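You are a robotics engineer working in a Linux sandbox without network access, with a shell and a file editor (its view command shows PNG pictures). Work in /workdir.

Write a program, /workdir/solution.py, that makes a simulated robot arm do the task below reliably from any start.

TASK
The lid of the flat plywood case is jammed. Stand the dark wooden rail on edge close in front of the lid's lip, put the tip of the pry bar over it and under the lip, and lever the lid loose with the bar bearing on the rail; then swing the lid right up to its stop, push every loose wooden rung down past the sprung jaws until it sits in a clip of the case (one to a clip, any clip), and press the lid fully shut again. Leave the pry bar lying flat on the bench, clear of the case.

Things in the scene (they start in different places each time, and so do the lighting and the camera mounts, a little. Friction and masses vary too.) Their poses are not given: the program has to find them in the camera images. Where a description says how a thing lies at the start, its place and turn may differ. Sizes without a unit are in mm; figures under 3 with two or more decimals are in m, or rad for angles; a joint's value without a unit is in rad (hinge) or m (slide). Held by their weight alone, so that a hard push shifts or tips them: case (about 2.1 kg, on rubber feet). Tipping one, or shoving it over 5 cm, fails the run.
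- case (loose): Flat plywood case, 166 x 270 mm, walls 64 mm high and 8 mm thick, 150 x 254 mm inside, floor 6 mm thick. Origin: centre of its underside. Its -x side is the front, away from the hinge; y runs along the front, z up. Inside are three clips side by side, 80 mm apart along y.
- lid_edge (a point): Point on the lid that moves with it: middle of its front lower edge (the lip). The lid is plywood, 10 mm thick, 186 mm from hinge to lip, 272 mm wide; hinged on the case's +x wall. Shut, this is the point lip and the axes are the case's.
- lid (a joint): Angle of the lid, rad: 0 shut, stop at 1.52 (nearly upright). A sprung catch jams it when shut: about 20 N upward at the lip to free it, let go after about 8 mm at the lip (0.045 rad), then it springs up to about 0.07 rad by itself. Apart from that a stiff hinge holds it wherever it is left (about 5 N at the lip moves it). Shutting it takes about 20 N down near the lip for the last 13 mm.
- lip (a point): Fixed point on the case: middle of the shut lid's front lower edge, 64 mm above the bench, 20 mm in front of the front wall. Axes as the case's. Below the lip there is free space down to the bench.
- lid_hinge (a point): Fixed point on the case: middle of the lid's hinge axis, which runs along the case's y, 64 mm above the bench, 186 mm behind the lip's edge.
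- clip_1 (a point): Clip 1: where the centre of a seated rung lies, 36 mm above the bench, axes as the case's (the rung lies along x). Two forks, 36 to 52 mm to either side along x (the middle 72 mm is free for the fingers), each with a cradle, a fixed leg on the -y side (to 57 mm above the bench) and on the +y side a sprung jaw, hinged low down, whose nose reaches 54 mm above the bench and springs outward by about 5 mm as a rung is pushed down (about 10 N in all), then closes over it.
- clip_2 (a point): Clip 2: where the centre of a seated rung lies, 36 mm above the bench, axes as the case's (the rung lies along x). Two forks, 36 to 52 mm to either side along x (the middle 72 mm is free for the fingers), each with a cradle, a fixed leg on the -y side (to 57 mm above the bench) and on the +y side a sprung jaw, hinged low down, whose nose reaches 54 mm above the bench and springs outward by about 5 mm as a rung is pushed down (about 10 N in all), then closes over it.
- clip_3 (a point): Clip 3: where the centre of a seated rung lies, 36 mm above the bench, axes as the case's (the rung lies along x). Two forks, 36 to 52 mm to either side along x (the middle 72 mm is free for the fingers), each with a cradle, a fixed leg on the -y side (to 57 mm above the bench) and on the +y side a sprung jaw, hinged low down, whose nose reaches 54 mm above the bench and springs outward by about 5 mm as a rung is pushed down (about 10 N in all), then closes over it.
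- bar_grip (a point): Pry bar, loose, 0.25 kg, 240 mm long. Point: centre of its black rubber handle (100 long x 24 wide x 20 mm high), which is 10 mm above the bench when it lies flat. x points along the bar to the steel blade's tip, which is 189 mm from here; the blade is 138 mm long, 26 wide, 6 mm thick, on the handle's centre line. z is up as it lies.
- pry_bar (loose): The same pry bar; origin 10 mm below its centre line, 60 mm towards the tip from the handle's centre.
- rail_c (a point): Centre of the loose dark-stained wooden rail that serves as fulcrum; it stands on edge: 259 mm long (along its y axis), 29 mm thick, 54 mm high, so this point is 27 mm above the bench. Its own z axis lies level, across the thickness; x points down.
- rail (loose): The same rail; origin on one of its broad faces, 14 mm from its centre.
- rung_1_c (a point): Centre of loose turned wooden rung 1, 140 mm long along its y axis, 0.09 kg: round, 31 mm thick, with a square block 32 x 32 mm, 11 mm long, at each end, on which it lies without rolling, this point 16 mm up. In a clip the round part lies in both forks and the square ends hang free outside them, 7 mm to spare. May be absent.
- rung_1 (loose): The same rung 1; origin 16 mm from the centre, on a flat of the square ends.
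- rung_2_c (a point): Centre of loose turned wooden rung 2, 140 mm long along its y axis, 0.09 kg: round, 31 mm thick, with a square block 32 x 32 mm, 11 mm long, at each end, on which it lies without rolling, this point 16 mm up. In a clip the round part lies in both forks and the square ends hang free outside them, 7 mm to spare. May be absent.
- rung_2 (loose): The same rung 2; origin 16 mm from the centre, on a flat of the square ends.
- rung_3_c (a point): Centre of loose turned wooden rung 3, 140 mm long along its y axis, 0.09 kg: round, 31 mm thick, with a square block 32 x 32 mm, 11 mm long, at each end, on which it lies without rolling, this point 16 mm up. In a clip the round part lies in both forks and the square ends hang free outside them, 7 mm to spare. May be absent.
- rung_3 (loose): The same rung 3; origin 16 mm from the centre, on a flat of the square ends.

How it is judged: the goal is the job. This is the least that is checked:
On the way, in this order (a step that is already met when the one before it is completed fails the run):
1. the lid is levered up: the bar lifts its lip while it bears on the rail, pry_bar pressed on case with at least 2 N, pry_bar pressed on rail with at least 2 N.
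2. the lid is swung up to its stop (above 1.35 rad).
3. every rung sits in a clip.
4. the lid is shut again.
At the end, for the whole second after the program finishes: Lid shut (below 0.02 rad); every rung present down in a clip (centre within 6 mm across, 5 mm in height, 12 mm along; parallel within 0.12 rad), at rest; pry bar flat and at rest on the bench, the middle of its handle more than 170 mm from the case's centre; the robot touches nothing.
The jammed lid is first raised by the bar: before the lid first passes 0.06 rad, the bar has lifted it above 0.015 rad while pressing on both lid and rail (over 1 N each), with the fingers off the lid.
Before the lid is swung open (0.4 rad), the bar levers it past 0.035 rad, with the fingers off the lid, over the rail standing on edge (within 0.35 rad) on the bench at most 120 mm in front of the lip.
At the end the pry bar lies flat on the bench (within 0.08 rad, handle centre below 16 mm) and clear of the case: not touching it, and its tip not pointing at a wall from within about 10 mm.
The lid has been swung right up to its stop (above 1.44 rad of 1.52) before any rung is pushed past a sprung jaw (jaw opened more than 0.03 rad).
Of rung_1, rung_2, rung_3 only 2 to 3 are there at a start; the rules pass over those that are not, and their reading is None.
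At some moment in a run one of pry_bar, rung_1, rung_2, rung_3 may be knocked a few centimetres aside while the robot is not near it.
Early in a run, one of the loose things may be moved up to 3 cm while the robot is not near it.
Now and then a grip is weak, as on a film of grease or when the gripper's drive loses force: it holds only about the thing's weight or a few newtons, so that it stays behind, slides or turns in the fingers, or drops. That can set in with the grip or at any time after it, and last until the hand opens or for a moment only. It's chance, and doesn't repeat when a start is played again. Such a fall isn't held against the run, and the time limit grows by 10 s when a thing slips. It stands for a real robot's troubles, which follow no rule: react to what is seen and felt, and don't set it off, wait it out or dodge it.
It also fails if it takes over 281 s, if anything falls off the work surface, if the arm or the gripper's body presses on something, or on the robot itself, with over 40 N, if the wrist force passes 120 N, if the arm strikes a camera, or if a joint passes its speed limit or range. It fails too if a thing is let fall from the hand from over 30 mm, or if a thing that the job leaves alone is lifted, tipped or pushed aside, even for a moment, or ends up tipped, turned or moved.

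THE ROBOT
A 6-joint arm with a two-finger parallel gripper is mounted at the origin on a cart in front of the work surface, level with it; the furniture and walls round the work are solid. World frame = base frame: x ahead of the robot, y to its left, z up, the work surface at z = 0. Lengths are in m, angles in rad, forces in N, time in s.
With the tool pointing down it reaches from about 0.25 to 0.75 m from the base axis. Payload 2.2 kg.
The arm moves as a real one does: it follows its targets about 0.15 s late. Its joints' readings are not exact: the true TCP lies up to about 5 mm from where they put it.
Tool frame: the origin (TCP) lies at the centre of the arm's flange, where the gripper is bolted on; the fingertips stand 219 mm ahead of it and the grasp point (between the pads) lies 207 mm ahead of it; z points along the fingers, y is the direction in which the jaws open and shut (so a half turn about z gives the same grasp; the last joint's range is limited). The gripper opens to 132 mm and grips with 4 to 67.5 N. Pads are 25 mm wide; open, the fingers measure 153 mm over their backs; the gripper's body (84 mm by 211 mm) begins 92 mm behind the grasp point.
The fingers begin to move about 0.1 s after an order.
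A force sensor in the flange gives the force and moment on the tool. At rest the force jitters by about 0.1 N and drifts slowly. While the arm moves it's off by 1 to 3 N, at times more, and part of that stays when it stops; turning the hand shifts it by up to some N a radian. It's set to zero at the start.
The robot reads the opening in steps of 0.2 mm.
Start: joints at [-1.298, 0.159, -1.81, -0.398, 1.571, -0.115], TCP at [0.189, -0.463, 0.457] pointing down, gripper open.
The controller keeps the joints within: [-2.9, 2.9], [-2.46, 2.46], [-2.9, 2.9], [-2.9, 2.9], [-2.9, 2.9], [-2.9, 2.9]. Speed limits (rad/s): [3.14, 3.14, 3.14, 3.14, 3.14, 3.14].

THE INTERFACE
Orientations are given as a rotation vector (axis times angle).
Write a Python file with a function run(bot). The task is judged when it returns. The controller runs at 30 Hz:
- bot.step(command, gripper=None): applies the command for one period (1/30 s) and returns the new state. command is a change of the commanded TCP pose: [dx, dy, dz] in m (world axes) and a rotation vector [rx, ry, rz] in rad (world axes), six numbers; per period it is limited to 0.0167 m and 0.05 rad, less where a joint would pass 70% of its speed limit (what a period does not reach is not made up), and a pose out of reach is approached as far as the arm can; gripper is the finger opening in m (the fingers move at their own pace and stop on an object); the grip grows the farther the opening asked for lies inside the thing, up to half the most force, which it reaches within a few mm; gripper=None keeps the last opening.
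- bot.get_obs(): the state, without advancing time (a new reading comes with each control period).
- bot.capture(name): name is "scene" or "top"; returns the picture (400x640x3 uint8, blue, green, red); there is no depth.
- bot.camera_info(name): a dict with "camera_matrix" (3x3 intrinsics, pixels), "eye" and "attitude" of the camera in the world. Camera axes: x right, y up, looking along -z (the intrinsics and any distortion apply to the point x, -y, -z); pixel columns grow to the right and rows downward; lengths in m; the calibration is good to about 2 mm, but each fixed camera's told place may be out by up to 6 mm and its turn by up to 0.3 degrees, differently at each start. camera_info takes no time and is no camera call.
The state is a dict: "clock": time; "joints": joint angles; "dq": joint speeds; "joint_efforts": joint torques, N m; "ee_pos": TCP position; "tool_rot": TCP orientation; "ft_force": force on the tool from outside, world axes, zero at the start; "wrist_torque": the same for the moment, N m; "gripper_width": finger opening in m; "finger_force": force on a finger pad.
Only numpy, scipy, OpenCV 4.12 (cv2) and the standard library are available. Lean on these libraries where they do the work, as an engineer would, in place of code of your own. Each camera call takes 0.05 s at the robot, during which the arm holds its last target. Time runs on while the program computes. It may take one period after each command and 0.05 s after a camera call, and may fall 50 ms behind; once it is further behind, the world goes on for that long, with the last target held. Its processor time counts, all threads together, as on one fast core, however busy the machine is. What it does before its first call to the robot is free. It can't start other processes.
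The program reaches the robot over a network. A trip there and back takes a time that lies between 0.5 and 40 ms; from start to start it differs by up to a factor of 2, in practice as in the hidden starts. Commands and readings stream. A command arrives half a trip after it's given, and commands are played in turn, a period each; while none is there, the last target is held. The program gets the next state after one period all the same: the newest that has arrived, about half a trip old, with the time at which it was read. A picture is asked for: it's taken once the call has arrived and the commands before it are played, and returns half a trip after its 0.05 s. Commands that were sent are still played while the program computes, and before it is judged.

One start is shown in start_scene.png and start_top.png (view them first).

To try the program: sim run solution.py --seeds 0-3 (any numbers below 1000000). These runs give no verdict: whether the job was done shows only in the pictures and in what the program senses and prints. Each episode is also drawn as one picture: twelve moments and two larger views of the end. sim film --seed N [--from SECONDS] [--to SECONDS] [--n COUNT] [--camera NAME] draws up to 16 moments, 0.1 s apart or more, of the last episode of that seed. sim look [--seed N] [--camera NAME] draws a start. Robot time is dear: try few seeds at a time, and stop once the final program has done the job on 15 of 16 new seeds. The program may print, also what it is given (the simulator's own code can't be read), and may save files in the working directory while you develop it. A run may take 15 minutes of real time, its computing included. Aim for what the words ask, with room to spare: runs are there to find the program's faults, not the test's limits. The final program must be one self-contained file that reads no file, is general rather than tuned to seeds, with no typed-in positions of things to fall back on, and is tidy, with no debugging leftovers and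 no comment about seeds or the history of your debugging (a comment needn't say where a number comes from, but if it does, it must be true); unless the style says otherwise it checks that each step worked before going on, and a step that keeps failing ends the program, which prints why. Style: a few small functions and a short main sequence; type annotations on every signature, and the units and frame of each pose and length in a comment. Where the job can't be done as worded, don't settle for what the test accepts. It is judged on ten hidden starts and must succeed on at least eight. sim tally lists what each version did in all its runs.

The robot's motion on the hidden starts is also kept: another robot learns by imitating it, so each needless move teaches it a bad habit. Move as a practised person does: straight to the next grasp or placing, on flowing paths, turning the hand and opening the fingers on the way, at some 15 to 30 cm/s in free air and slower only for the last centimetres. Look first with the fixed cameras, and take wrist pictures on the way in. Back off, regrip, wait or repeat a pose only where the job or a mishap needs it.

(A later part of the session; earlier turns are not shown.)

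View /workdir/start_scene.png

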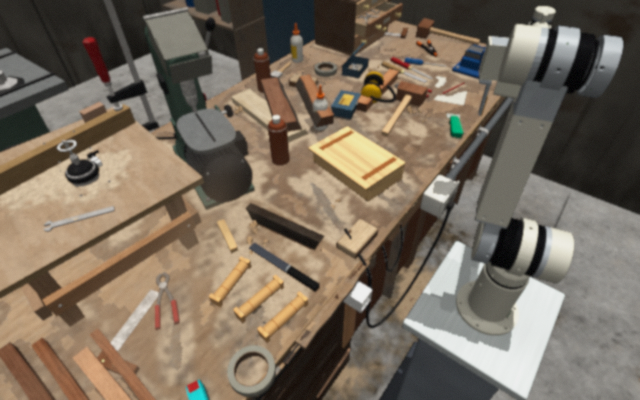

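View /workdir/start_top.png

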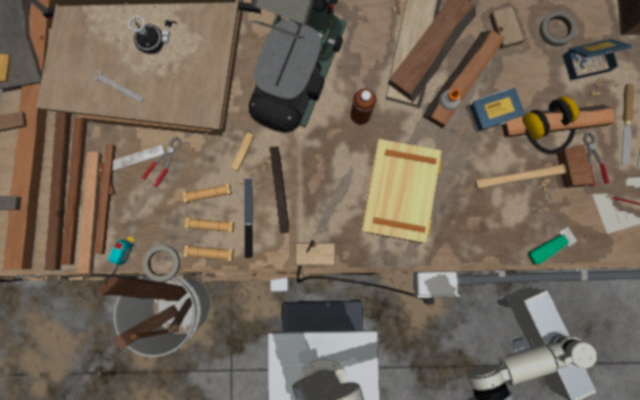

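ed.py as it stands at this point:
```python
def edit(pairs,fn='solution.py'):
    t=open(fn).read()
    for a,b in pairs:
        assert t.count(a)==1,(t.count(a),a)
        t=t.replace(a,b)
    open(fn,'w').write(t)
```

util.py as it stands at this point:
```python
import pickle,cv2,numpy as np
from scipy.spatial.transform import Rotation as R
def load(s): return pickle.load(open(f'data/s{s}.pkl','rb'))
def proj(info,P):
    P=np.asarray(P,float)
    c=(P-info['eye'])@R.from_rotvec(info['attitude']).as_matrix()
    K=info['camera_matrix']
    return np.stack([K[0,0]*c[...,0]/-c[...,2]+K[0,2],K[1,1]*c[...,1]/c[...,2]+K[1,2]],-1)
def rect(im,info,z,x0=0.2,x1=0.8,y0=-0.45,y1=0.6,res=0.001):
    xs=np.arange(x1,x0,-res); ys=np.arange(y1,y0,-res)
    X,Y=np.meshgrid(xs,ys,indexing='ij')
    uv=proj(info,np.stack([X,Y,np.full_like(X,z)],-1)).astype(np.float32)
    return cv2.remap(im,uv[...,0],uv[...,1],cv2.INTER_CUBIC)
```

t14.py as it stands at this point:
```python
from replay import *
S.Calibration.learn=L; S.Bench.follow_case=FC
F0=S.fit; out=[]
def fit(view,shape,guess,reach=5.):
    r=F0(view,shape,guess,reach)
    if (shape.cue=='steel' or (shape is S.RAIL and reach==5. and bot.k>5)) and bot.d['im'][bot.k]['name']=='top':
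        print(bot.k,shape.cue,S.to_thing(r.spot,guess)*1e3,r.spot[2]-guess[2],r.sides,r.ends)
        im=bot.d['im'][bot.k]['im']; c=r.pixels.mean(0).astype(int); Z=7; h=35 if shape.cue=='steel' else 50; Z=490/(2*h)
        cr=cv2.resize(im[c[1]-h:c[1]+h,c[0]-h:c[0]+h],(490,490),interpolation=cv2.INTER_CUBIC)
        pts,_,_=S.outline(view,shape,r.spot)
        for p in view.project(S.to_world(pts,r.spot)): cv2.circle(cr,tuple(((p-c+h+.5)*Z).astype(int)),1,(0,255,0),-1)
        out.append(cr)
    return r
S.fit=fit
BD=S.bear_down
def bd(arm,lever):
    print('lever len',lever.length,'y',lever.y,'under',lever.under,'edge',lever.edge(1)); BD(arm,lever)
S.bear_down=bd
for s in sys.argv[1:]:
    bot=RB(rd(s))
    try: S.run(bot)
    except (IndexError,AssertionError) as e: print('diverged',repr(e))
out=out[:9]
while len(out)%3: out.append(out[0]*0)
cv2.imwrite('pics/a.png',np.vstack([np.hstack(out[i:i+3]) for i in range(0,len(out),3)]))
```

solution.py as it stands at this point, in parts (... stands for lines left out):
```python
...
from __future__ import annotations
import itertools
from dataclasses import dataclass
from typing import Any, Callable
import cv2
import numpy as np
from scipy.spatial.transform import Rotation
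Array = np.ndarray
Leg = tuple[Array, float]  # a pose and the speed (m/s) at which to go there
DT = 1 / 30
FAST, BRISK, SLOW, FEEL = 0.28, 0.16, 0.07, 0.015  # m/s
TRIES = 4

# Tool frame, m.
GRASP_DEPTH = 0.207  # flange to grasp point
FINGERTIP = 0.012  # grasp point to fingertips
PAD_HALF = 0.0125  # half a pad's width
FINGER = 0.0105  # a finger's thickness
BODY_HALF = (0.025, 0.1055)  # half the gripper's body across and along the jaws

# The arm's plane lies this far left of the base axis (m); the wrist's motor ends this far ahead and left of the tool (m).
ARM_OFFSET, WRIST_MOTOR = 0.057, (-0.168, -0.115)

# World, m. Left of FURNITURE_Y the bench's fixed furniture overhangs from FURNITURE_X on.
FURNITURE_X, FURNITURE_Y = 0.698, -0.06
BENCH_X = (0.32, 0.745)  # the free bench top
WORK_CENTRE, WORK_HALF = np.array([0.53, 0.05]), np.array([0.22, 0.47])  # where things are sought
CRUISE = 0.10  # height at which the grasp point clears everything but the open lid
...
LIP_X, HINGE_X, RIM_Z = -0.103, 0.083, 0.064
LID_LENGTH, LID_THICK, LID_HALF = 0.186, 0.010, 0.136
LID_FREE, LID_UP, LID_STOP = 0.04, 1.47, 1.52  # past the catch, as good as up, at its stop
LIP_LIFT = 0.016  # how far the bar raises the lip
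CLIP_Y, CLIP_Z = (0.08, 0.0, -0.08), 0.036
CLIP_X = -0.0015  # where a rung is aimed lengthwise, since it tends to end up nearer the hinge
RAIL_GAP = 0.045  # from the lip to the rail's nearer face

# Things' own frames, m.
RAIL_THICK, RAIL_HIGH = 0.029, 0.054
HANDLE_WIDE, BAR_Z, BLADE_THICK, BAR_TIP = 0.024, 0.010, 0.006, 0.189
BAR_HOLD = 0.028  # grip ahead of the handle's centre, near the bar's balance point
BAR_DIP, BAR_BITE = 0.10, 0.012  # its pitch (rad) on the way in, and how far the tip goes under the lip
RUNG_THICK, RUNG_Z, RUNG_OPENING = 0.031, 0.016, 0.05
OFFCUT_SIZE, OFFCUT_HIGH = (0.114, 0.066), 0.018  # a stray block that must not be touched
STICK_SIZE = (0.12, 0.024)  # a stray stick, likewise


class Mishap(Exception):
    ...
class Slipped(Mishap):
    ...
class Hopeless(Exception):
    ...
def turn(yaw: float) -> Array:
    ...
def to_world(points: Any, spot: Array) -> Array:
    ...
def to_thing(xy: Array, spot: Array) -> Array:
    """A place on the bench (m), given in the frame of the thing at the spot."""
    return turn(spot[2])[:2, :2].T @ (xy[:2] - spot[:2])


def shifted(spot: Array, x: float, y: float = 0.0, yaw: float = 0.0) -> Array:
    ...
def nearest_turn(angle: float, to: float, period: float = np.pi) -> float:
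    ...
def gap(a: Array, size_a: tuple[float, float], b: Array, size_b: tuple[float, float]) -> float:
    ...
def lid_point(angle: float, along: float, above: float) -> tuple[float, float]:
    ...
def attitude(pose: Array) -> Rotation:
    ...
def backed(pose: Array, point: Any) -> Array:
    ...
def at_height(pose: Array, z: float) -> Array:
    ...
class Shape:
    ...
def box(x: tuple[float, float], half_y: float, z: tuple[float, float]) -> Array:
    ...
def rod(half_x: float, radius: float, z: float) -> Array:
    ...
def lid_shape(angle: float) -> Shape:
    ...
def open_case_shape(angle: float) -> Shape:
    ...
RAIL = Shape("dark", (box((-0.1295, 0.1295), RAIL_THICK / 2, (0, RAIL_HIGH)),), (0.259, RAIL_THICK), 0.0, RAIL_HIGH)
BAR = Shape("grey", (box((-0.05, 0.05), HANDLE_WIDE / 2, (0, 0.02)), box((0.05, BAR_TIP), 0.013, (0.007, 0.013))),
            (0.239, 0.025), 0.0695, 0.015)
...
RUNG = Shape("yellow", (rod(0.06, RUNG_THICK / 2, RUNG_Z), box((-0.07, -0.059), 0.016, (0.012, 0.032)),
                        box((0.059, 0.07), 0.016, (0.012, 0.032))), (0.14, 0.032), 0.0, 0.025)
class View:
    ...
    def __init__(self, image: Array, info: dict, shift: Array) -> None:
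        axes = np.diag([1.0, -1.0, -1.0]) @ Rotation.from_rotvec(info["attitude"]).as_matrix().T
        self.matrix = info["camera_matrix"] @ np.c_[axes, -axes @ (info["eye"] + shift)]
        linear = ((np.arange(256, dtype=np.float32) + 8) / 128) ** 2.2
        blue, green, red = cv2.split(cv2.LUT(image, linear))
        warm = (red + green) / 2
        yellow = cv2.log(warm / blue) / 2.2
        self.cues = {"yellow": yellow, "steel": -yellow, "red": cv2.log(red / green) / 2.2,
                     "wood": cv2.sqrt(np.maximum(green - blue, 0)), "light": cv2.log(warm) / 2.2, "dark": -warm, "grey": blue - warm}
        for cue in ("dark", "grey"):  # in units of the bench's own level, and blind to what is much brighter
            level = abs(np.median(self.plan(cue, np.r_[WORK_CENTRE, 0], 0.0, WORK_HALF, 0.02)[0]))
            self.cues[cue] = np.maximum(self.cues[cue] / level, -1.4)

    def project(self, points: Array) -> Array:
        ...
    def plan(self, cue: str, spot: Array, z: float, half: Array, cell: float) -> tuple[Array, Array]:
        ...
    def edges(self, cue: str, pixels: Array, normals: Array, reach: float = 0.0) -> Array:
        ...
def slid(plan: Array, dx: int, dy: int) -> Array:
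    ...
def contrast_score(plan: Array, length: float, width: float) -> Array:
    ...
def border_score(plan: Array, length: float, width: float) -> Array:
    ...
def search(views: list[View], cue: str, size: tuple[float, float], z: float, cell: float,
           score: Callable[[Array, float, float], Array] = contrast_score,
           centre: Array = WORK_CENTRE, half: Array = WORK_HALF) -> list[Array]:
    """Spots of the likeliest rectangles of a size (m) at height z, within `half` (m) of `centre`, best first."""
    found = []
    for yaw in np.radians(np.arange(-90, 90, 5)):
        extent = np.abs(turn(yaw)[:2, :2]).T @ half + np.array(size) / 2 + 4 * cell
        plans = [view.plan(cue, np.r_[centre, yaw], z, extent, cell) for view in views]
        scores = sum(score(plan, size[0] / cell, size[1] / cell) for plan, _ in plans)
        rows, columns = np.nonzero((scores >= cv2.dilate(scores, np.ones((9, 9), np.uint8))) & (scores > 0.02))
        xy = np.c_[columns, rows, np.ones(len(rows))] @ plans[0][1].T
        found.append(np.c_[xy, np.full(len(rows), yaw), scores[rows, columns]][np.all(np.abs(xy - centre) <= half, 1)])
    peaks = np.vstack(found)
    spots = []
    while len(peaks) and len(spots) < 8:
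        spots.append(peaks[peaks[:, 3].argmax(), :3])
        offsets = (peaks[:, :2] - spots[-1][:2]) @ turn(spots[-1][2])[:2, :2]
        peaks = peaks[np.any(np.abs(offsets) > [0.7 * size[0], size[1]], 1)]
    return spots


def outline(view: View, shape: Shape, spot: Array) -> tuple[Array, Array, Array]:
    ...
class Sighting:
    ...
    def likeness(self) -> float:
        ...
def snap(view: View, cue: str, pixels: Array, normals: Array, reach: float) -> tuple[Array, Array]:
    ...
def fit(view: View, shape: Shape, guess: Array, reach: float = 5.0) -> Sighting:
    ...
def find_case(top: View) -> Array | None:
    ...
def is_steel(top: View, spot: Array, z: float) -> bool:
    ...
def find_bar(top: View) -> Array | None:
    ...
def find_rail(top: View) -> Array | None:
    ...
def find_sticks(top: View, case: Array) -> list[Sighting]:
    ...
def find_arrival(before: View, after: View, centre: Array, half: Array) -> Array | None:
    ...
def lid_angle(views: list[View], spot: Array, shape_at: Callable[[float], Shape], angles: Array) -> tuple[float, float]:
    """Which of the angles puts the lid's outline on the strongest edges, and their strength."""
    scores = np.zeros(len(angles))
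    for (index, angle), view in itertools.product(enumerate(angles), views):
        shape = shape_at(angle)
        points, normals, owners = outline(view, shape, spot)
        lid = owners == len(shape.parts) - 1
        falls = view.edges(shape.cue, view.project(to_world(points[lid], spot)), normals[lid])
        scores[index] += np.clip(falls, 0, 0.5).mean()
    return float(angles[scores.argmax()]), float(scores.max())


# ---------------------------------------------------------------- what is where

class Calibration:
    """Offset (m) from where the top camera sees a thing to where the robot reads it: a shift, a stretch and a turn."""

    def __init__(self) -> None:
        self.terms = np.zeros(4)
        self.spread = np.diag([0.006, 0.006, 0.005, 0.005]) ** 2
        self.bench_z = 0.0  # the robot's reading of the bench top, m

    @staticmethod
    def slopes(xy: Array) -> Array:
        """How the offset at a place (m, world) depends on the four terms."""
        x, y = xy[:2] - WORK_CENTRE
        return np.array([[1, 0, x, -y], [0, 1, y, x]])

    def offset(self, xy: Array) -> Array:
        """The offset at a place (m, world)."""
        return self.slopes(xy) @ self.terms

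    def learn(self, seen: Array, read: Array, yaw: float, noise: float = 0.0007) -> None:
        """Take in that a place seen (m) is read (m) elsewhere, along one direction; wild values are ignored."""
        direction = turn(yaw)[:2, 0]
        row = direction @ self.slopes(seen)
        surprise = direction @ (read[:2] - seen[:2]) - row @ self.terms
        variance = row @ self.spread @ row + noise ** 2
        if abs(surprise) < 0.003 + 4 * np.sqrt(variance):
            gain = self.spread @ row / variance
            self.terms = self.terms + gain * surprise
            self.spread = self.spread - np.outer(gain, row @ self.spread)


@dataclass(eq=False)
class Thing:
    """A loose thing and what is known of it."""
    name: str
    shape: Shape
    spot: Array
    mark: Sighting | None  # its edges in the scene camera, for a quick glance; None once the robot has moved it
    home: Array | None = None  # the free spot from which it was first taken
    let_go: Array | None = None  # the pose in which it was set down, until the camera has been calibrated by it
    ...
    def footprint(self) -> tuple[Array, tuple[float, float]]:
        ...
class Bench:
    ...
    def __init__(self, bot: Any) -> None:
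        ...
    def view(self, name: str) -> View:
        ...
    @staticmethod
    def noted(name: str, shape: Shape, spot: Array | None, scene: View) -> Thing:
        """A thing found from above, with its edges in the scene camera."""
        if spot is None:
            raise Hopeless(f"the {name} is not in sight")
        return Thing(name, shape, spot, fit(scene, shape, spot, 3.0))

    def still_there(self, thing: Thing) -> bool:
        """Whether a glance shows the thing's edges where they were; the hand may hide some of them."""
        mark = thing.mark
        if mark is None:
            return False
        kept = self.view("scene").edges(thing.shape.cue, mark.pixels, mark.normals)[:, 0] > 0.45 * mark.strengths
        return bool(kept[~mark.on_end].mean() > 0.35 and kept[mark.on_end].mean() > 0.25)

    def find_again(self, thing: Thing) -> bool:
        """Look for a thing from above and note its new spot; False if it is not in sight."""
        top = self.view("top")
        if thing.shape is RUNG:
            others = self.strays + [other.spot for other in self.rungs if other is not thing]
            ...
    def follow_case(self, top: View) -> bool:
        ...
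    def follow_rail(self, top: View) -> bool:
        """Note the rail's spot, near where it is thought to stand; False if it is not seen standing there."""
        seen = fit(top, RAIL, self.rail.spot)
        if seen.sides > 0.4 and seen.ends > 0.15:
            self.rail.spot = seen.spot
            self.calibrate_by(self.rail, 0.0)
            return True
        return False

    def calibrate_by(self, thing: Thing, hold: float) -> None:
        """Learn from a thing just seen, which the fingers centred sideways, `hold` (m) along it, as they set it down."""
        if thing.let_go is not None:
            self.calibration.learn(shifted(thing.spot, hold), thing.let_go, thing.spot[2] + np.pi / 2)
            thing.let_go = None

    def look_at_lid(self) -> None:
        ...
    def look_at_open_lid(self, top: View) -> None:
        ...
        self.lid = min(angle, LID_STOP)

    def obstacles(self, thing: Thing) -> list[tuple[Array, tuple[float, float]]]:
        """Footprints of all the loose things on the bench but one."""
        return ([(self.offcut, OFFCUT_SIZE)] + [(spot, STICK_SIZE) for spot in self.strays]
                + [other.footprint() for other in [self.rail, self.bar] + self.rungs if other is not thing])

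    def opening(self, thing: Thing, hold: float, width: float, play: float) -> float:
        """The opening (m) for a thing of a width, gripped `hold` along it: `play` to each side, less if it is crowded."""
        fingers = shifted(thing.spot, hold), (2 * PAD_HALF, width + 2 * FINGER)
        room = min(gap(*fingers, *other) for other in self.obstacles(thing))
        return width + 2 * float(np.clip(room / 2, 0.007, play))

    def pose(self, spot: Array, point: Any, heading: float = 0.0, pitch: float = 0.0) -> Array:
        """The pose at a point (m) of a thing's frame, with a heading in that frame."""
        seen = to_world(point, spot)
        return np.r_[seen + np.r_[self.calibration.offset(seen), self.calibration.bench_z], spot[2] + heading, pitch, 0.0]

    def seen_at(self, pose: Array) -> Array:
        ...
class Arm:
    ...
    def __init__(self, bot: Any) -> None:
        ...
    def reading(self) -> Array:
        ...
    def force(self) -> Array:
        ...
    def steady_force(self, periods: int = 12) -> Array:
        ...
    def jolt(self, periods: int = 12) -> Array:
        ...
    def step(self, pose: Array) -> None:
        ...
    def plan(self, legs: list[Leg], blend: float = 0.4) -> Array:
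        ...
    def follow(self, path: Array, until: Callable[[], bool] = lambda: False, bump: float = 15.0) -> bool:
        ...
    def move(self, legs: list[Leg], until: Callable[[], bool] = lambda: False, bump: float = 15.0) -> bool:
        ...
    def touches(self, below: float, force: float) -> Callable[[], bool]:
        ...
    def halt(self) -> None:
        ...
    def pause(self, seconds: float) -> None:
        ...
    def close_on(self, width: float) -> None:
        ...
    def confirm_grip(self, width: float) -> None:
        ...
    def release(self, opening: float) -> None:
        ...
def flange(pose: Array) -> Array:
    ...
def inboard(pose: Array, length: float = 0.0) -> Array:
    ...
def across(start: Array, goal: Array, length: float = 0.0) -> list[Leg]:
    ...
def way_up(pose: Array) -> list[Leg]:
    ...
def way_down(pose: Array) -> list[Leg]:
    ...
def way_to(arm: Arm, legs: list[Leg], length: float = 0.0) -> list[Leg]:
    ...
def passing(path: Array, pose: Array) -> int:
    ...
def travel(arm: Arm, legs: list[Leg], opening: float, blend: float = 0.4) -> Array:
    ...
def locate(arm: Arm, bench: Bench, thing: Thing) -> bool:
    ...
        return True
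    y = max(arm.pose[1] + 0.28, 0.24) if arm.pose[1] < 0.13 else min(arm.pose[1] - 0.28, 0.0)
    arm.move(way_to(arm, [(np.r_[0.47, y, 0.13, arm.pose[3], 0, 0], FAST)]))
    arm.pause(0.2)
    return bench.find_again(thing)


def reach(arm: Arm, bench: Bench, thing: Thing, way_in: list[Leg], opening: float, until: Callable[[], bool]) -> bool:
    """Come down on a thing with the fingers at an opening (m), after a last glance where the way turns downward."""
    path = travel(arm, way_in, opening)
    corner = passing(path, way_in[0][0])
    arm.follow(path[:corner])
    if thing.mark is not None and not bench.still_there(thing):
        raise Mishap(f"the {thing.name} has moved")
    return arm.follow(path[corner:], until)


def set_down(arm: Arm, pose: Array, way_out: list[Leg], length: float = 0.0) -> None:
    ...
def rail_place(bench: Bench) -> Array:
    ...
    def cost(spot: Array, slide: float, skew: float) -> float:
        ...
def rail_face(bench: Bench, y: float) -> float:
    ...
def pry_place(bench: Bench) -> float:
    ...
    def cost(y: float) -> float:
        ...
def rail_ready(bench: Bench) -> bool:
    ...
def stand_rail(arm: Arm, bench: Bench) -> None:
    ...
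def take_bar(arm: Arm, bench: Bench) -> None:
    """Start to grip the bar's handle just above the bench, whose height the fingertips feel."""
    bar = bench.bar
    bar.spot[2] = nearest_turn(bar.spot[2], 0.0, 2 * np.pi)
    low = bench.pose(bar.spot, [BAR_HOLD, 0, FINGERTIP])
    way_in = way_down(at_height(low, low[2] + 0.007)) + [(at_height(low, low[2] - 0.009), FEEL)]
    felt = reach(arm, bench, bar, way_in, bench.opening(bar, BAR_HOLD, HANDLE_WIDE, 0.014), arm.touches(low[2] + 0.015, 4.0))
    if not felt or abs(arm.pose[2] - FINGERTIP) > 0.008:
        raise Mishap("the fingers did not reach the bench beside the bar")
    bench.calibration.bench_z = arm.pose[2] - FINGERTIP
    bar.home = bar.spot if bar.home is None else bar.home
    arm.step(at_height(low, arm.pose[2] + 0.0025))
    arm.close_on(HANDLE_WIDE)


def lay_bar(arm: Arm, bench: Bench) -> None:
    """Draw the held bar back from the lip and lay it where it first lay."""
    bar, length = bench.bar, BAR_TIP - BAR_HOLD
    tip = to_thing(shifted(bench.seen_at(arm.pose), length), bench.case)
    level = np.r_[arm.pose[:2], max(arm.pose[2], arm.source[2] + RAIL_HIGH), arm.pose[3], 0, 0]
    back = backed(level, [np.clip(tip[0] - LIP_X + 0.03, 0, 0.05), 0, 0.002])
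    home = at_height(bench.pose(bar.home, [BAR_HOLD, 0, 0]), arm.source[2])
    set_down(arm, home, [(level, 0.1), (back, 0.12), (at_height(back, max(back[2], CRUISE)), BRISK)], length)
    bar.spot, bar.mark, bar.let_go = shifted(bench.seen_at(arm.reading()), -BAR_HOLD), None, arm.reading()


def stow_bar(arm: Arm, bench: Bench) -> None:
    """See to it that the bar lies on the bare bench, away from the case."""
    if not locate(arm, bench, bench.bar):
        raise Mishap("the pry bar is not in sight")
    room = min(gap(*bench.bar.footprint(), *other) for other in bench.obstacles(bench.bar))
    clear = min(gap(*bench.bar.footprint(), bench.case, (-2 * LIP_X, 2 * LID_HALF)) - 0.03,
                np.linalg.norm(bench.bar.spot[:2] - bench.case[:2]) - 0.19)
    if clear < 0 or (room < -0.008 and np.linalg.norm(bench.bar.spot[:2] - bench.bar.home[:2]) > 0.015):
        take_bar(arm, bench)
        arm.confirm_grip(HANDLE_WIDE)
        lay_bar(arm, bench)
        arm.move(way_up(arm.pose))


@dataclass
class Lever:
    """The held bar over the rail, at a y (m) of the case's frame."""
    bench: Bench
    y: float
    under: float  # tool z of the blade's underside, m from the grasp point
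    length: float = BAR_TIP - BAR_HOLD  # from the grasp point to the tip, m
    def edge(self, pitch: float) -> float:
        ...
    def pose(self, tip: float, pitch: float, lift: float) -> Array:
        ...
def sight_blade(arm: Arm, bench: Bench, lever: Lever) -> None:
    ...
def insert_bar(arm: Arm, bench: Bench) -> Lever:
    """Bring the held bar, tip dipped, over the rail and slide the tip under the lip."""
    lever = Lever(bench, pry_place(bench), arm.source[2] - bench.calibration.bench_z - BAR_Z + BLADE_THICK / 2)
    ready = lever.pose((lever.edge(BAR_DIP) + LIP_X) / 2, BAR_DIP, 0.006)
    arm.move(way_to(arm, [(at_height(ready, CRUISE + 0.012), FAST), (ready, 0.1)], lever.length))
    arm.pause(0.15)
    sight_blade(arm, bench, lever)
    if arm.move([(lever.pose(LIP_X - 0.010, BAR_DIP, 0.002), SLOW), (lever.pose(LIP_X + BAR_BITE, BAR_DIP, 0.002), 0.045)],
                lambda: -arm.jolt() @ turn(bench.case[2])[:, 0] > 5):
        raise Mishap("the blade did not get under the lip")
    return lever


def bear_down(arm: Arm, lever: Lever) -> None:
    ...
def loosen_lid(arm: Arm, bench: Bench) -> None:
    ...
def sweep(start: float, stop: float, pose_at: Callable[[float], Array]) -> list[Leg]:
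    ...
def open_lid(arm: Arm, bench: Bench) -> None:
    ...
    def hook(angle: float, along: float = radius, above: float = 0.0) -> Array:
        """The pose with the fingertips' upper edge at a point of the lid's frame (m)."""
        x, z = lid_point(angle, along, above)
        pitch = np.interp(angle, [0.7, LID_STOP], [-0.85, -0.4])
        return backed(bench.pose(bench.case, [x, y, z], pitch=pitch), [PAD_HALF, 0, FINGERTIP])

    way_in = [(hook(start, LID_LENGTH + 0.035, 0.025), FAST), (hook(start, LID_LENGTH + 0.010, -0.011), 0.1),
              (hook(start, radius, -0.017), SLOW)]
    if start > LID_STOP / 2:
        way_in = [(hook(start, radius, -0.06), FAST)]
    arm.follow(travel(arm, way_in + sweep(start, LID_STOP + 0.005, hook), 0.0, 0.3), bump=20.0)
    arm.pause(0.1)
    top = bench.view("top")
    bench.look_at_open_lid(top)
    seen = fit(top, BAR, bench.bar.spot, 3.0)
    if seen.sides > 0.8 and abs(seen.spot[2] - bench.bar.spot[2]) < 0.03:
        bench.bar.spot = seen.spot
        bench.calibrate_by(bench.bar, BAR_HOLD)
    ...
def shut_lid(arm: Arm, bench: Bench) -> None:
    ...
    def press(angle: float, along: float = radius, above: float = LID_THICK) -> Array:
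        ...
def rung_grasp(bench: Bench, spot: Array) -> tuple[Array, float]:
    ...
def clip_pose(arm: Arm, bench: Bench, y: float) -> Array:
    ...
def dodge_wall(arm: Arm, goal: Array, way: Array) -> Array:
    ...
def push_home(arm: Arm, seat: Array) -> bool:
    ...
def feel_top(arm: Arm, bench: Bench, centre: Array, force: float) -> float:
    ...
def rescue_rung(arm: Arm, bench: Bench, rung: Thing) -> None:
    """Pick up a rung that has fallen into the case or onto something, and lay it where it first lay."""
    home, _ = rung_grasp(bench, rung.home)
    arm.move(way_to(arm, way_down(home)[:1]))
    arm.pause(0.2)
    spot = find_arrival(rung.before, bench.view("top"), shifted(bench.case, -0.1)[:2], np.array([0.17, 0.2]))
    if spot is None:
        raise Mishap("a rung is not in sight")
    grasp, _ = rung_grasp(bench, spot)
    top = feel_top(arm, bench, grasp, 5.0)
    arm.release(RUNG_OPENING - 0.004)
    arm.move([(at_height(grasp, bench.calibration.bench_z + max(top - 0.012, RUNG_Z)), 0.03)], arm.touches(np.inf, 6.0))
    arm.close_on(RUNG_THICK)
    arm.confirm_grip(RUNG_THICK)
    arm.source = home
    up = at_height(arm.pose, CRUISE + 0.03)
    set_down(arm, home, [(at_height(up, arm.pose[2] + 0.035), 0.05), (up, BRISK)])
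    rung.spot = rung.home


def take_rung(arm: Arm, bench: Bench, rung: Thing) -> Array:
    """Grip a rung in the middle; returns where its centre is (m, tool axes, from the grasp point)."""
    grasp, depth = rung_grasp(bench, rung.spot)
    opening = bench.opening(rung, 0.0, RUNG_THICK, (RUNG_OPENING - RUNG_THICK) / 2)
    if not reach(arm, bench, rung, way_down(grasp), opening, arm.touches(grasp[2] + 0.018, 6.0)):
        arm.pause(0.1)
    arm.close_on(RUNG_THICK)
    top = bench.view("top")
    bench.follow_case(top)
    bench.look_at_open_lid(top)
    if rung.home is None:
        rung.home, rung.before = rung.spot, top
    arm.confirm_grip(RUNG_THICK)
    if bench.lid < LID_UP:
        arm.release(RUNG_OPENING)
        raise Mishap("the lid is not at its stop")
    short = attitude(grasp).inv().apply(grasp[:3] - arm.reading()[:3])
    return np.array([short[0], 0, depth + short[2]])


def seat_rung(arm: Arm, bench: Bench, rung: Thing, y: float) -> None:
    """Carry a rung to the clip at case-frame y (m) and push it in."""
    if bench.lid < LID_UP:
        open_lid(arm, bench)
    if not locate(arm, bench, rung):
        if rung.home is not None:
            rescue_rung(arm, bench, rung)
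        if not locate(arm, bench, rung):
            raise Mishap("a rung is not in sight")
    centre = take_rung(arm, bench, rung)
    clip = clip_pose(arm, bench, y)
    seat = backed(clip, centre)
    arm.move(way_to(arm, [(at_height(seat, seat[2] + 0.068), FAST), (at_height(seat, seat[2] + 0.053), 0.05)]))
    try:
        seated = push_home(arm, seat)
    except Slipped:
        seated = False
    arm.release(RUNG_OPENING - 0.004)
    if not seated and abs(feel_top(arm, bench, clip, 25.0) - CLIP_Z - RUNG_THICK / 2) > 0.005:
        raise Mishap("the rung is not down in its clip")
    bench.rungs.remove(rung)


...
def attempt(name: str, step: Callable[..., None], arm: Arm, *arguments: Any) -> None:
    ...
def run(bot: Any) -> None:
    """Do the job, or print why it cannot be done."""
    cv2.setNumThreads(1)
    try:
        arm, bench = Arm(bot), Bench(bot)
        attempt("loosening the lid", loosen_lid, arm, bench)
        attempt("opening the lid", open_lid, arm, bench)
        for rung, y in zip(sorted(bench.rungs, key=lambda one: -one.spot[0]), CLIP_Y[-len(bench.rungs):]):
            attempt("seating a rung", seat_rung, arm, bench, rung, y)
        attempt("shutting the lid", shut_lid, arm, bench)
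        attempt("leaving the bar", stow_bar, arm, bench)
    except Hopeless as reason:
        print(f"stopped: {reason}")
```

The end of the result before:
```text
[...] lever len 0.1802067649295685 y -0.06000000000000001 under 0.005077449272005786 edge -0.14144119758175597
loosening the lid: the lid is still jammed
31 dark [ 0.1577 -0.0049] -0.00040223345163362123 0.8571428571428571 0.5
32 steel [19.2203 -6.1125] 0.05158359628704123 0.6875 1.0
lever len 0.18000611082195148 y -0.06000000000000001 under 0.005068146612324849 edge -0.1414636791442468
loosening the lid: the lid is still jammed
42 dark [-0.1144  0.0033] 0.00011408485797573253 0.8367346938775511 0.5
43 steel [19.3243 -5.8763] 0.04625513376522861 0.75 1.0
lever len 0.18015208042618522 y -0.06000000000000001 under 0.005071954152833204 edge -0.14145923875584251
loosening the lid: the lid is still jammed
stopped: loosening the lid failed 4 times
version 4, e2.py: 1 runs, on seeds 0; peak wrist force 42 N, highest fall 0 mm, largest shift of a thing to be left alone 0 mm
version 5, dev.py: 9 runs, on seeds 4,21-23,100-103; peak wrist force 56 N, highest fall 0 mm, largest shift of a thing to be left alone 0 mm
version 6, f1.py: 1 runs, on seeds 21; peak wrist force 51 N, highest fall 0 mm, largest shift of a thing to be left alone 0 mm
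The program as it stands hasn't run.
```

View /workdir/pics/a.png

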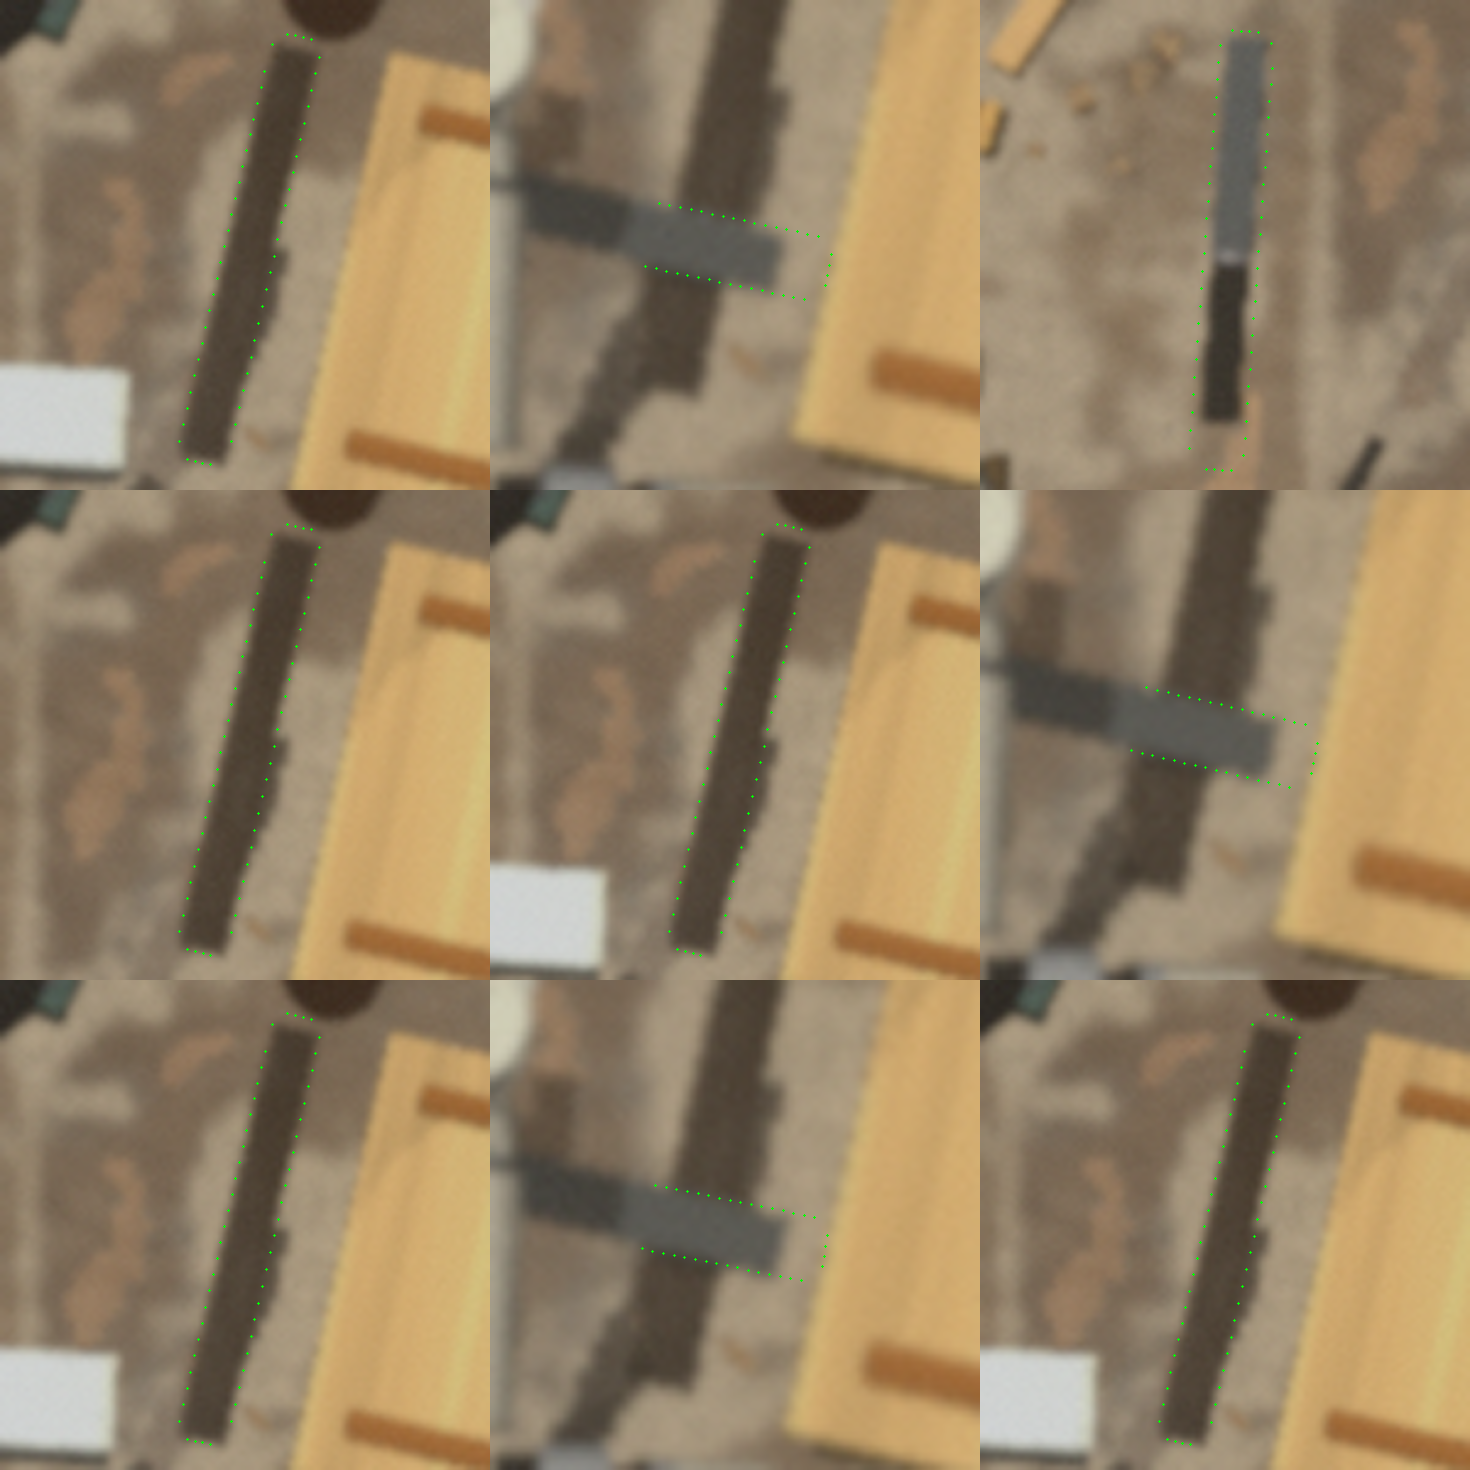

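```bash
cd /workdir && python3 - <<'E'
from ed import edit
edit([
("""        self.cues = {"yellow": yellow, "steel": -yellow, "red": cv2.log(red / green) / 2.2,
                     "wood": cv2.sqrt(np.maximum(green - blue, 0)), "light": cv2.log(warm) / 2.2, "dark": -warm, "grey": blue - warm}
        for cue in ("dark", "grey"):  # in units of the bench's own level, and blind to what is much brighter
            level = abs(np.median(self.plan(cue, np.r_[WORK_CENTRE, 0], 0.0, WORK_HALF, 0.02)[0]))
            self.cues[cue] = np.maximum(self.cues[cue] / level, -1.4)
""","""        self.cues = {"yellow": yellow, "red": cv2.log(red / green) / 2.2, "light": cv2.log(warm) / 2.2,
                     "wood": cv2.sqrt(np.maximum(green - blue, 0)), "dark": -warm, "grey": blue - warm}
        for cue in ("dark", "grey"):  # in units of the bench's own level, and blind to what is much brighter
            self.cues[cue] = np.maximum(self.cues[cue] / abs(self.level(cue)), -1.4)
        self.cues["steel"] = -np.minimum(yellow, self.level("yellow"))  # blind to what is yellower than the bench

    def level(self, cue: str) -> float:
        \"\"\"A cue's usual value on the bench.\"\"\"
        return float(np.median(self.plan(cue, np.r_[WORK_CENTRE, 0], 0.0, WORK_HALF, 0.02)[0]))
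"""),
("""    home: Array | None = None  # the free spot from which it was first taken
""","""    hold: float = 0.0  # where it is gripped, m along its x axis
    home: Array | None = None  # the free spot from which it was first taken
"""),
("""    def still_there(self, thing: Thing) -> bool:
        \"\"\"Whether a glance shows the thing's edges where they were; the hand may hide some of them.\"\"\"
        mark = thing.mark
        if mark is None:
            return False
        kept = self.view("scene").edges(thing.shape.cue, mark.pixels, mark.normals)[:, 0] > 0.45 * mark.strengths
        return bool(kept[~mark.on_end].mean() > 0.35 and kept[mark.on_end].mean() > 0.25)
""","""    def still_there(self, *things: Thing) -> bool:
        \"\"\"Whether a glance shows the things' edges where they were; the hand may hide some of them.\"\"\"
        if any(thing.mark is None for thing in things):
            return False
        scene = self.view("scene")
        for cue, mark in ((thing.shape.cue, thing.mark) for thing in things):
            kept = scene.edges(cue, mark.pixels, mark.normals)[:, 0] > 0.45 * mark.strengths
            if kept[~mark.on_end].mean() < 0.35 or kept[mark.on_end].mean() < 0.25:
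                return False
        return True
"""),
("self.calibrate_by(self.rail, 0.0)","self.calibrate_by(self.rail)"),
("""    def calibrate_by(self, thing: Thing, hold: float) -> None:
        \"\"\"Learn from a thing just seen, which the fingers centred sideways, `hold` (m) along it, as they set it down.\"\"\"""",
"""    def calibrate_by(self, thing: Thing) -> None:
        \"\"\"Learn from a thing just seen, which the fingers centred sideways as they set it down.\"\"\""""),
("shifted(thing.spot, hold), thing.let_go","shifted(thing.spot, thing.hold), thing.let_go"),
("bench.calibrate_by(bench.bar, BAR_HOLD)","bench.calibrate_by(bench.bar)"),
("""    def opening(self, thing: Thing, hold: float, width: float, play: float) -> float:
        \"\"\"The opening (m) for a thing of a width, gripped `hold` along it: `play` to each side, less if it is crowded.\"\"\"
        fingers = shifted(thing.spot, hold), (2 * PAD_HALF, width + 2 * FINGER)
        room = min(gap(*fingers, *other) for other in self.obstacles(thing))
        return width + 2 * float(np.clip(room / 2, 0.007, play))
""","""    def room(self, thing: Thing, hold: float, width: float) -> Array:
        \"\"\"Room (m, up to 0.04) for a finger to the left and right of a thing of a width (m), `hold` (m) along it.\"\"\"
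        x, y, side = np.meshgrid(hold + np.array([-1.2, 0, 1.2]) * PAD_HALF, width / 2 + np.arange(40) / 1000, (1, -1))
        lanes = to_world(np.stack([x, side * y, 0 * x], -1), thing.spot)
        free = np.all([np.any(np.abs(to_thing(lanes, spot)) > np.array(size) / 2, -1)
                       for spot, size in self.obstacles(thing)], (0, 2))
        return np.cumprod(free, 0).sum(0) / 1000
"""),
("""    \"\"\"A place on the bench (m), given in the frame of the thing at the spot.\"\"\"
    return turn(spot[2])[:2, :2].T @ (xy[:2] - spot[:2])
""","""    \"\"\"Places on the bench (m), given in the frame of the thing at the spot.\"\"\"
    return (xy[..., :2] - spot[:2]) @ turn(spot[2])[:2, :2]
"""),
("offsets = (peaks[:, :2] - spots[-1][:2]) @ turn(spots[-1][2])[:2, :2]\n        peaks = peaks[np.any(np.abs(offsets) > [0.7 * size[0], size[1]], 1)]",
 "peaks = peaks[np.any(np.abs(to_thing(peaks, spots[-1])) > [0.7 * size[0], 0.85 * size[1]], 1)]"),
("""def reach(arm: Arm, bench: Bench, thing: Thing, way_in""","""def straddle(room: Array, width: float, play: float) -> tuple[float, float]:
    \"\"\"How far left of a thing to centre the fingers, and their opening (m): each has `play` or half its spare room.\"\"\"
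    left, right = np.minimum((room - FINGER) / 2, play)
    return (left - right) / 2, width + left + right


def reach(arm: Arm, bench: Bench, thing: Thing, way_in"""),
("""    low = bench.pose(bar.spot, [BAR_HOLD, 0, FINGERTIP])
""","""    bar.hold = max(BAR_HOLDS, key=lambda hold: min(*bench.room(bar, hold, HANDLE_WIDE), FINGER_ROOM))
    aside, opening = straddle(bench.room(bar, bar.hold, HANDLE_WIDE), HANDLE_WIDE, 0.014)
    low = bench.pose(bar.spot, [bar.hold, aside, FINGERTIP])
"""),
("""    felt = reach(arm, bench, bar, way_in, bench.opening(bar, BAR_HOLD, HANDLE_WIDE, 0.014), arm.touches(low[2] + 0.015, 4.0))
""","""    felt = reach(arm, bench, bar, way_in, opening, arm.touches(low[2] + 0.015, 4.0))
"""),
("bar.home = bar.spot if bar.home is None else bar.home","bar.home = shifted(bar.spot, 0.0, aside) if bar.home is None else bar.home"),
("bar, length = bench.bar, BAR_TIP - BAR_HOLD","bar, length = bench.bar, BAR_TIP - bench.bar.hold"),
("bench.pose(bar.home, [BAR_HOLD, 0, 0])","bench.pose(bar.home, [bar.hold, 0, 0])"),
("shifted(bench.seen_at(arm.reading()), -BAR_HOLD)","shifted(bench.seen_at(arm.reading()), -bar.hold)"),
("    length: float = BAR_TIP - BAR_HOLD  # from","    length: float  # from"),
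("""    lever = Lever(bench, pry_place(bench), arm.source[2] - bench.calibration.bench_z - BAR_Z + BLADE_THICK / 2)
""","""    under = arm.source[2] - bench.calibration.bench_z - BAR_Z + BLADE_THICK / 2
    lever = Lever(bench, pry_place(bench), under, BAR_TIP - bench.bar.hold)
"""),
("BAR_HOLD = 0.028  # grip ahead of the handle's centre, near the bar's balance point","BAR_HOLDS = (0.028, 0.01, -0.01, -0.03)  # grips along the handle; the first is near the bar's balance point"),
("FINGER = 0.0105  # a finger's thickness\n","FINGER, FINGER_ROOM = 0.0105, 0.018  # a finger's thickness, and a gap that it enters with ease\n"),
("""def take_rung(arm: Arm, bench: Bench, rung: Thing) -> Array:
    \"\"\"Grip a rung in the middle; returns where its centre is (m, tool axes, from the grasp point).\"\"\"
    grasp, depth = rung_grasp(bench, rung.spot)
    opening = bench.opening(rung, 0.0, RUNG_THICK, (RUNG_OPENING - RUNG_THICK) / 2)
    if not reach(arm, bench, rung, way_down(grasp), opening, arm.touches(grasp[2] + 0.018, 6.0)):
        arm.pause(0.1)
    arm.close_on(RUNG_THICK)
""","""def next_rung(arm: Arm, bench: Bench) -> Thing:
    \"\"\"Make sure where the loose rungs lie; returns the farthest with room beside it, or else the nearest.\"\"\"
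    if not bench.still_there(*bench.rungs):
        for rung in sorted(bench.rungs, key=lambda one: one.home is not None):
            if not locate(arm, bench, rung):
                rescue_rung(arm, bench, rung)
    return max(bench.rungs, key=lambda one: one.spot[0] * np.sign(bench.room(one, 0.0, RUNG_THICK).min() - FINGER_ROOM))


def make_room(arm: Arm, bench: Bench, rung: Thing, room: Array) -> None:
    \"\"\"With a fingertip stuck beside a rung, draw it away from its neighbour and have all the rungs sought afresh.\"\"\"
    if room.min() < FINGER_ROOM:
        way = turn(rung.spot[2])[:, 1] * np.sign(room[0] - room[1]) * (FINGER_ROOM + 0.008 - room.min())
        arm.move([(arm.pose + np.r_[way, 0, 0, 0], 0.04)], bump=30.0)
    for one in bench.rungs:
        one.mark = None


def take_rung(arm: Arm, bench: Bench, rung: Thing) -> Array:
    \"\"\"Grip a rung in the middle; returns where its centre is (m, tool axes, from the grasp point).\"\"\"
    room = bench.room(rung, 0.0, RUNG_THICK)
    aside, opening = straddle(room, RUNG_THICK, (RUNG_OPENING - RUNG_THICK) / 2)
    grasp, depth = rung_grasp(bench, shifted(rung.spot, 0.0, aside))
    way_in = way_down(grasp)[:2] + [(grasp, SLOW if room.min() > FINGER_ROOM else 0.025)]
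    if not reach(arm, bench, rung, way_in, opening, arm.touches(grasp[2] + 0.032, 6.0)):
        arm.pause(0.1)
    elif arm.pose[2] > grasp[2] + 0.006:
        make_room(arm, bench, rung, room)
        raise Mishap("a finger did not get down beside the rung")
    arm.close_on(RUNG_THICK)
"""),
("""def seat_rung(arm: Arm, bench: Bench, rung: Thing, y: float) -> None:
    \"\"\"Carry a rung to""","""def seat_rung(arm: Arm, bench: Bench, y: float) -> None:
    \"\"\"Carry the next rung to"""),
("""    if not locate(arm, bench, rung):
        if rung.home is not None:
            rescue_rung(arm, bench, rung)
        if not locate(arm, bench, rung):
            raise Mishap("a rung is not in sight")
    centre""","""    rung = next_rung(arm, bench)
    centre"""),
("""    home, _ = rung_grasp(bench, rung.home)
    arm.move""","""    if rung.home is None:
        raise Mishap("a rung is not in sight")
    home, _ = rung_grasp(bench, rung.home)
    arm.move"""),
("""    rung.spot = rung.home
""","""    rung.spot, rung.mark = rung.home, None
    if not locate(arm, bench, rung):
        raise Mishap("a rung is not in sight")
"""),
("""        for rung, y in zip(sorted(bench.rungs, key=lambda one: -one.spot[0]), CLIP_Y[-len(bench.rungs):]):
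            attempt("seating a rung", seat_rung, arm, bench, rung, y)
""","""        for y in CLIP_Y[-len(bench.rungs):]:
            attempt("seating a rung", seat_rung, arm, bench, y)
"""),
])
E
grep -n "BAR_HOLD\b" solution.py
cat > t15.py <<'E'
from util import *
import solution as S, time
np.set_printoptions(precision=3,suppress=True,linewidth=200); cv2.setNumThreads(1)
class B:
    def __init__(s,d): s.d=d;s.k=0
    def capture(s,n): s.k+=1; return s.d[n][int(s.k>2)]
    def camera_info(s,n): return s.d[n+'_info']
for s in range(48):
    b=S.Bench(B(load(s))); t=time.process_time(); r=[b.room(r,0,.031) for r in b.rungs]; t=time.process_time()-t
    print(s,len(b.rungs),len(b.strays),'%.3f'%t,b.room(b.bar,.028,.024),*r,'%.2f'%b.view('top').level('yellow'))
E
python3 t15.py; python3 t14.py 100 101 103 22 23| grep -A1 steel
```

```text
0 2 1 0.001 [0.04 0.04] [0.04 0.04] [0.04 0.04] 0.27
1 2 1 0.001 [0.04 0.04] [0.04 0.04] [0.04 0.04] 0.34
2 2 1 0.001 [0.04 0.04] [0.04 0.04] [0.04 0.04] 0.29
3 2 1 0.001 [0.04 0.04] [0.04 0.04] [0.04 0.04] 0.25
4 3 1 0.001 [0.04 0.04] [0.04 0.04] [0.04 0.04] [0.04 0.04] 0.22
5 2 1 0.001 [0.04 0.04] [0.04 0.04] [0.04 0.04] 0.23
6 2 1 0.001 [0.04  0.036] [0.04 0.04] [0.04 0.04] 0.23
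7 2 1 0.001 [0.04 0.04] [0.04 0.04] [0.04 0.04] 0.24
8 2 3 0.001 [0.04 0.04] [0.04 0.04] [0.04 0.04] 0.21
9 3 1 0.001 [0.04 0.04] [0.04 0.04] [0.04 0.04] [0.04 0.04] 0.25
10 3 1 0.001 [0.04 0.04] [0.036 0.04 ] [0.04  0.037] [0.04 0.04] 0.30
11 2 1 0.001 [0.04 0.04] [0.04  0.037] [0.037 0.04 ] 0.27
12 3 1 0.001 [0.04 0.04] [0.04 0.04] [0.04 0.04] [0.04 0.04] 0.24
13 3 1 0.001 [0.04 0.04] [0.037 0.04 ] [0.04 0.04] [0.04 0.04] 0.26
14 2 1 0.001 [0.031 0.04 ] [0.04 0.04] [0.04 0.04] 0.29
15 2 1 0.001 [0.04 0.04] [0.04 0.04] [0.04 0.04] 0.25
16 2 1 0.001 [0.04 0.04] [0.04 0.04] [0.04 0.04] 0.23
17 2 1 0.001 [0.04 0.04] [0.04 0.04] [0.04 0.04] 0.30
18 2 1 0.001 [0.04 0.04] [0.04 0.04] [0.04 0.04] 0.30
19 2 1 0.001 [0.04 0.04] [0.04 0.04] [0.04 0.04] 0.26
20 2 1 0.001 [0.04 0.04] [0.04 0.04] [0.04 0.04] 0.27
21 3 1 0.001 [0.04 0.04] [0.04 0.04] [0.04 0.04] [0.04 0.04] 0.22
22 3 2 0.002 [0.034 0.04 ] [0.04 0.04] [0.04  0.036] [0.04 0.04] 0.23
23 3 1 0.002 [0.04  0.037] [0.039 0.04 ] [0.04  0.033] [0.04 0.04] 0.34
24 3 1 0.002 [0.033 0.04 ] [0.04 0.04] [0.037 0.04 ] [0.04 0.04] 0.23
25 3 1 0.001 [0.04 0.04] [0.04 0.04] [0.04 0.04] [0.04 0.04] 0.28
26 3 1 0.001 [0.04 0.04] [0.04 0.04] [0.04 0.04] [0.04 0.04] 0.23
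27 2 1 0.001 [0.04 0.04] [0.04 0.04] [0.04 0.04] 0.25
28 2 1 0.001 [0.037 0.04 ] [0.04 0.04] [0.04 0.04] 0.24
29 2 1 0.001 [0.04  0.034] [0.04 0.04] [0.04 0.04] 0.31
30 2 1 0.001 [0.04 0.04] [0.04 0.04] [0.04 0.04] 0.24
31 2 1 0.001 [0.04 0.04] [0.04 0.04] [0.04 0.04] 0.22
32 2 1 0.001 [0.04 0.04] [0.04 0.04] [0.04 0.04] 0.22
33 2 1 0.001 [0.034 0.04 ] [0.04 0.04] [0.04 0.04] 0.23
34 2 1 0.001 [0.04 0.04] [0.04 0.04] [0.04 0.04] 0.24
35 3 1 0.001 [0.04  0.031] [0.04 0.04] [0.04 0.04] [0.04 0.04] 0.24
36 2 1 0.001 [0.04  0.037] [0.04 0.04] [0.04 0.04] 0.24
37 3 1 0.001 [0.04 0.04] [0.04 0.04] [0.04 0.04] [0.04 0.04] 0.25
38 3 1 0.001 [0.04 0.04] [0.04 0.04] [0.04 0.04] [0.04 0.04] 0.23
39 3 1 0.001 [0.04 0.04] [0.03 0.04] [0.04 0.04] [0.033 0.04 ] 0.22
40 3 1 0.001 [0.04 0.04] [0.04 0.04] [0.04 0.04] [0.04 0.04] 0.24
41 2 2 0.001 [0.04 0.04] [0.04 0.04] [0.04 0.04] 0.27
42 2 1 0.001 [0.04 0.04] [0.04 0.04] [0.04 0.04] 0.22
43 3 2 0.001 [0.04  0.036] [0.04 0.04] [0.04 0.04] [0.04 0.04] 0.23
44 3 1 0.001 [0.04 0.04] [0.04 0.04] [0.04 0.04] [0.04 0.04] 0.30
45 3 1 0.001 [0.04 0.04] [0.04 0.04] [0.04 0.04] [0.04 0.04] 0.30
46 3 1 0.001 [0.04 0.04] [0.04 0.04] [0.04 0.04] [0.04 0.04] 0.24
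47 3 1 0.001 [0.04 0.04] [0.04 0.04] [0.04 0.04] [0.04 0.04] 0.25
8 steel [-2.4022 -1.3404] 0.044935870738095796 0.84375 1.0
lever len 0.15843530289257904 y -0.07 under 0.005059400971016477 edge -0.14143916733482026
--
21 steel [ 1.2738 -2.6861] 0.021882827300188756 0.90625 1.0
lever len 0.16223529400028897 y -0.06000000000000001 under 0.005077449272005786 edge -0.14144119758175597
--
32 steel [ 1.5746 -2.4135] 0.019478164886045368 0.9375 1.0
lever len 0.1625441055291298 y -0.06000000000000001 under 0.005068146612324849 edge -0.1414636791442468
--
43 steel [ 1.3887 -4.0355] 0.03125396582551021 0.9375 1.0
lever len 0.1623100973089117 y -0.06000000000000001 under 0.005071954152833204 edge -0.14145923875584251
--
8 steel [-6.7088  2.436 ] 0.014744528438049187 0.6875 1.0
lever len 0.15427369119581694 y -4.163336342344337e-17 under 0.005003371834270599 edge -0.1496183201945289
--
8 steel [-3.8227  5.1812] -0.007099441879172108 0.8125 1.0
lever len 0.15717325063685325 y -4.163336342344337e-17 under 0.005094243403533173 edge -0.15218395065163606
--
10 steel [1.5787 0.8635] -0.022007661891339847 0.71875 1.0
lever len 0.16253970007045165 y 0.009999999999999953 under 0.005085633211603237 edge -0.1478519317973116
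--
8 steel [-2.496   1.5958] 0.0032859567224663433 0.6875 1.0
lever len 0.15850309357172146 y -0.04000000000000002 under 0.005055675919602566 edge -0.14625931262446432
```

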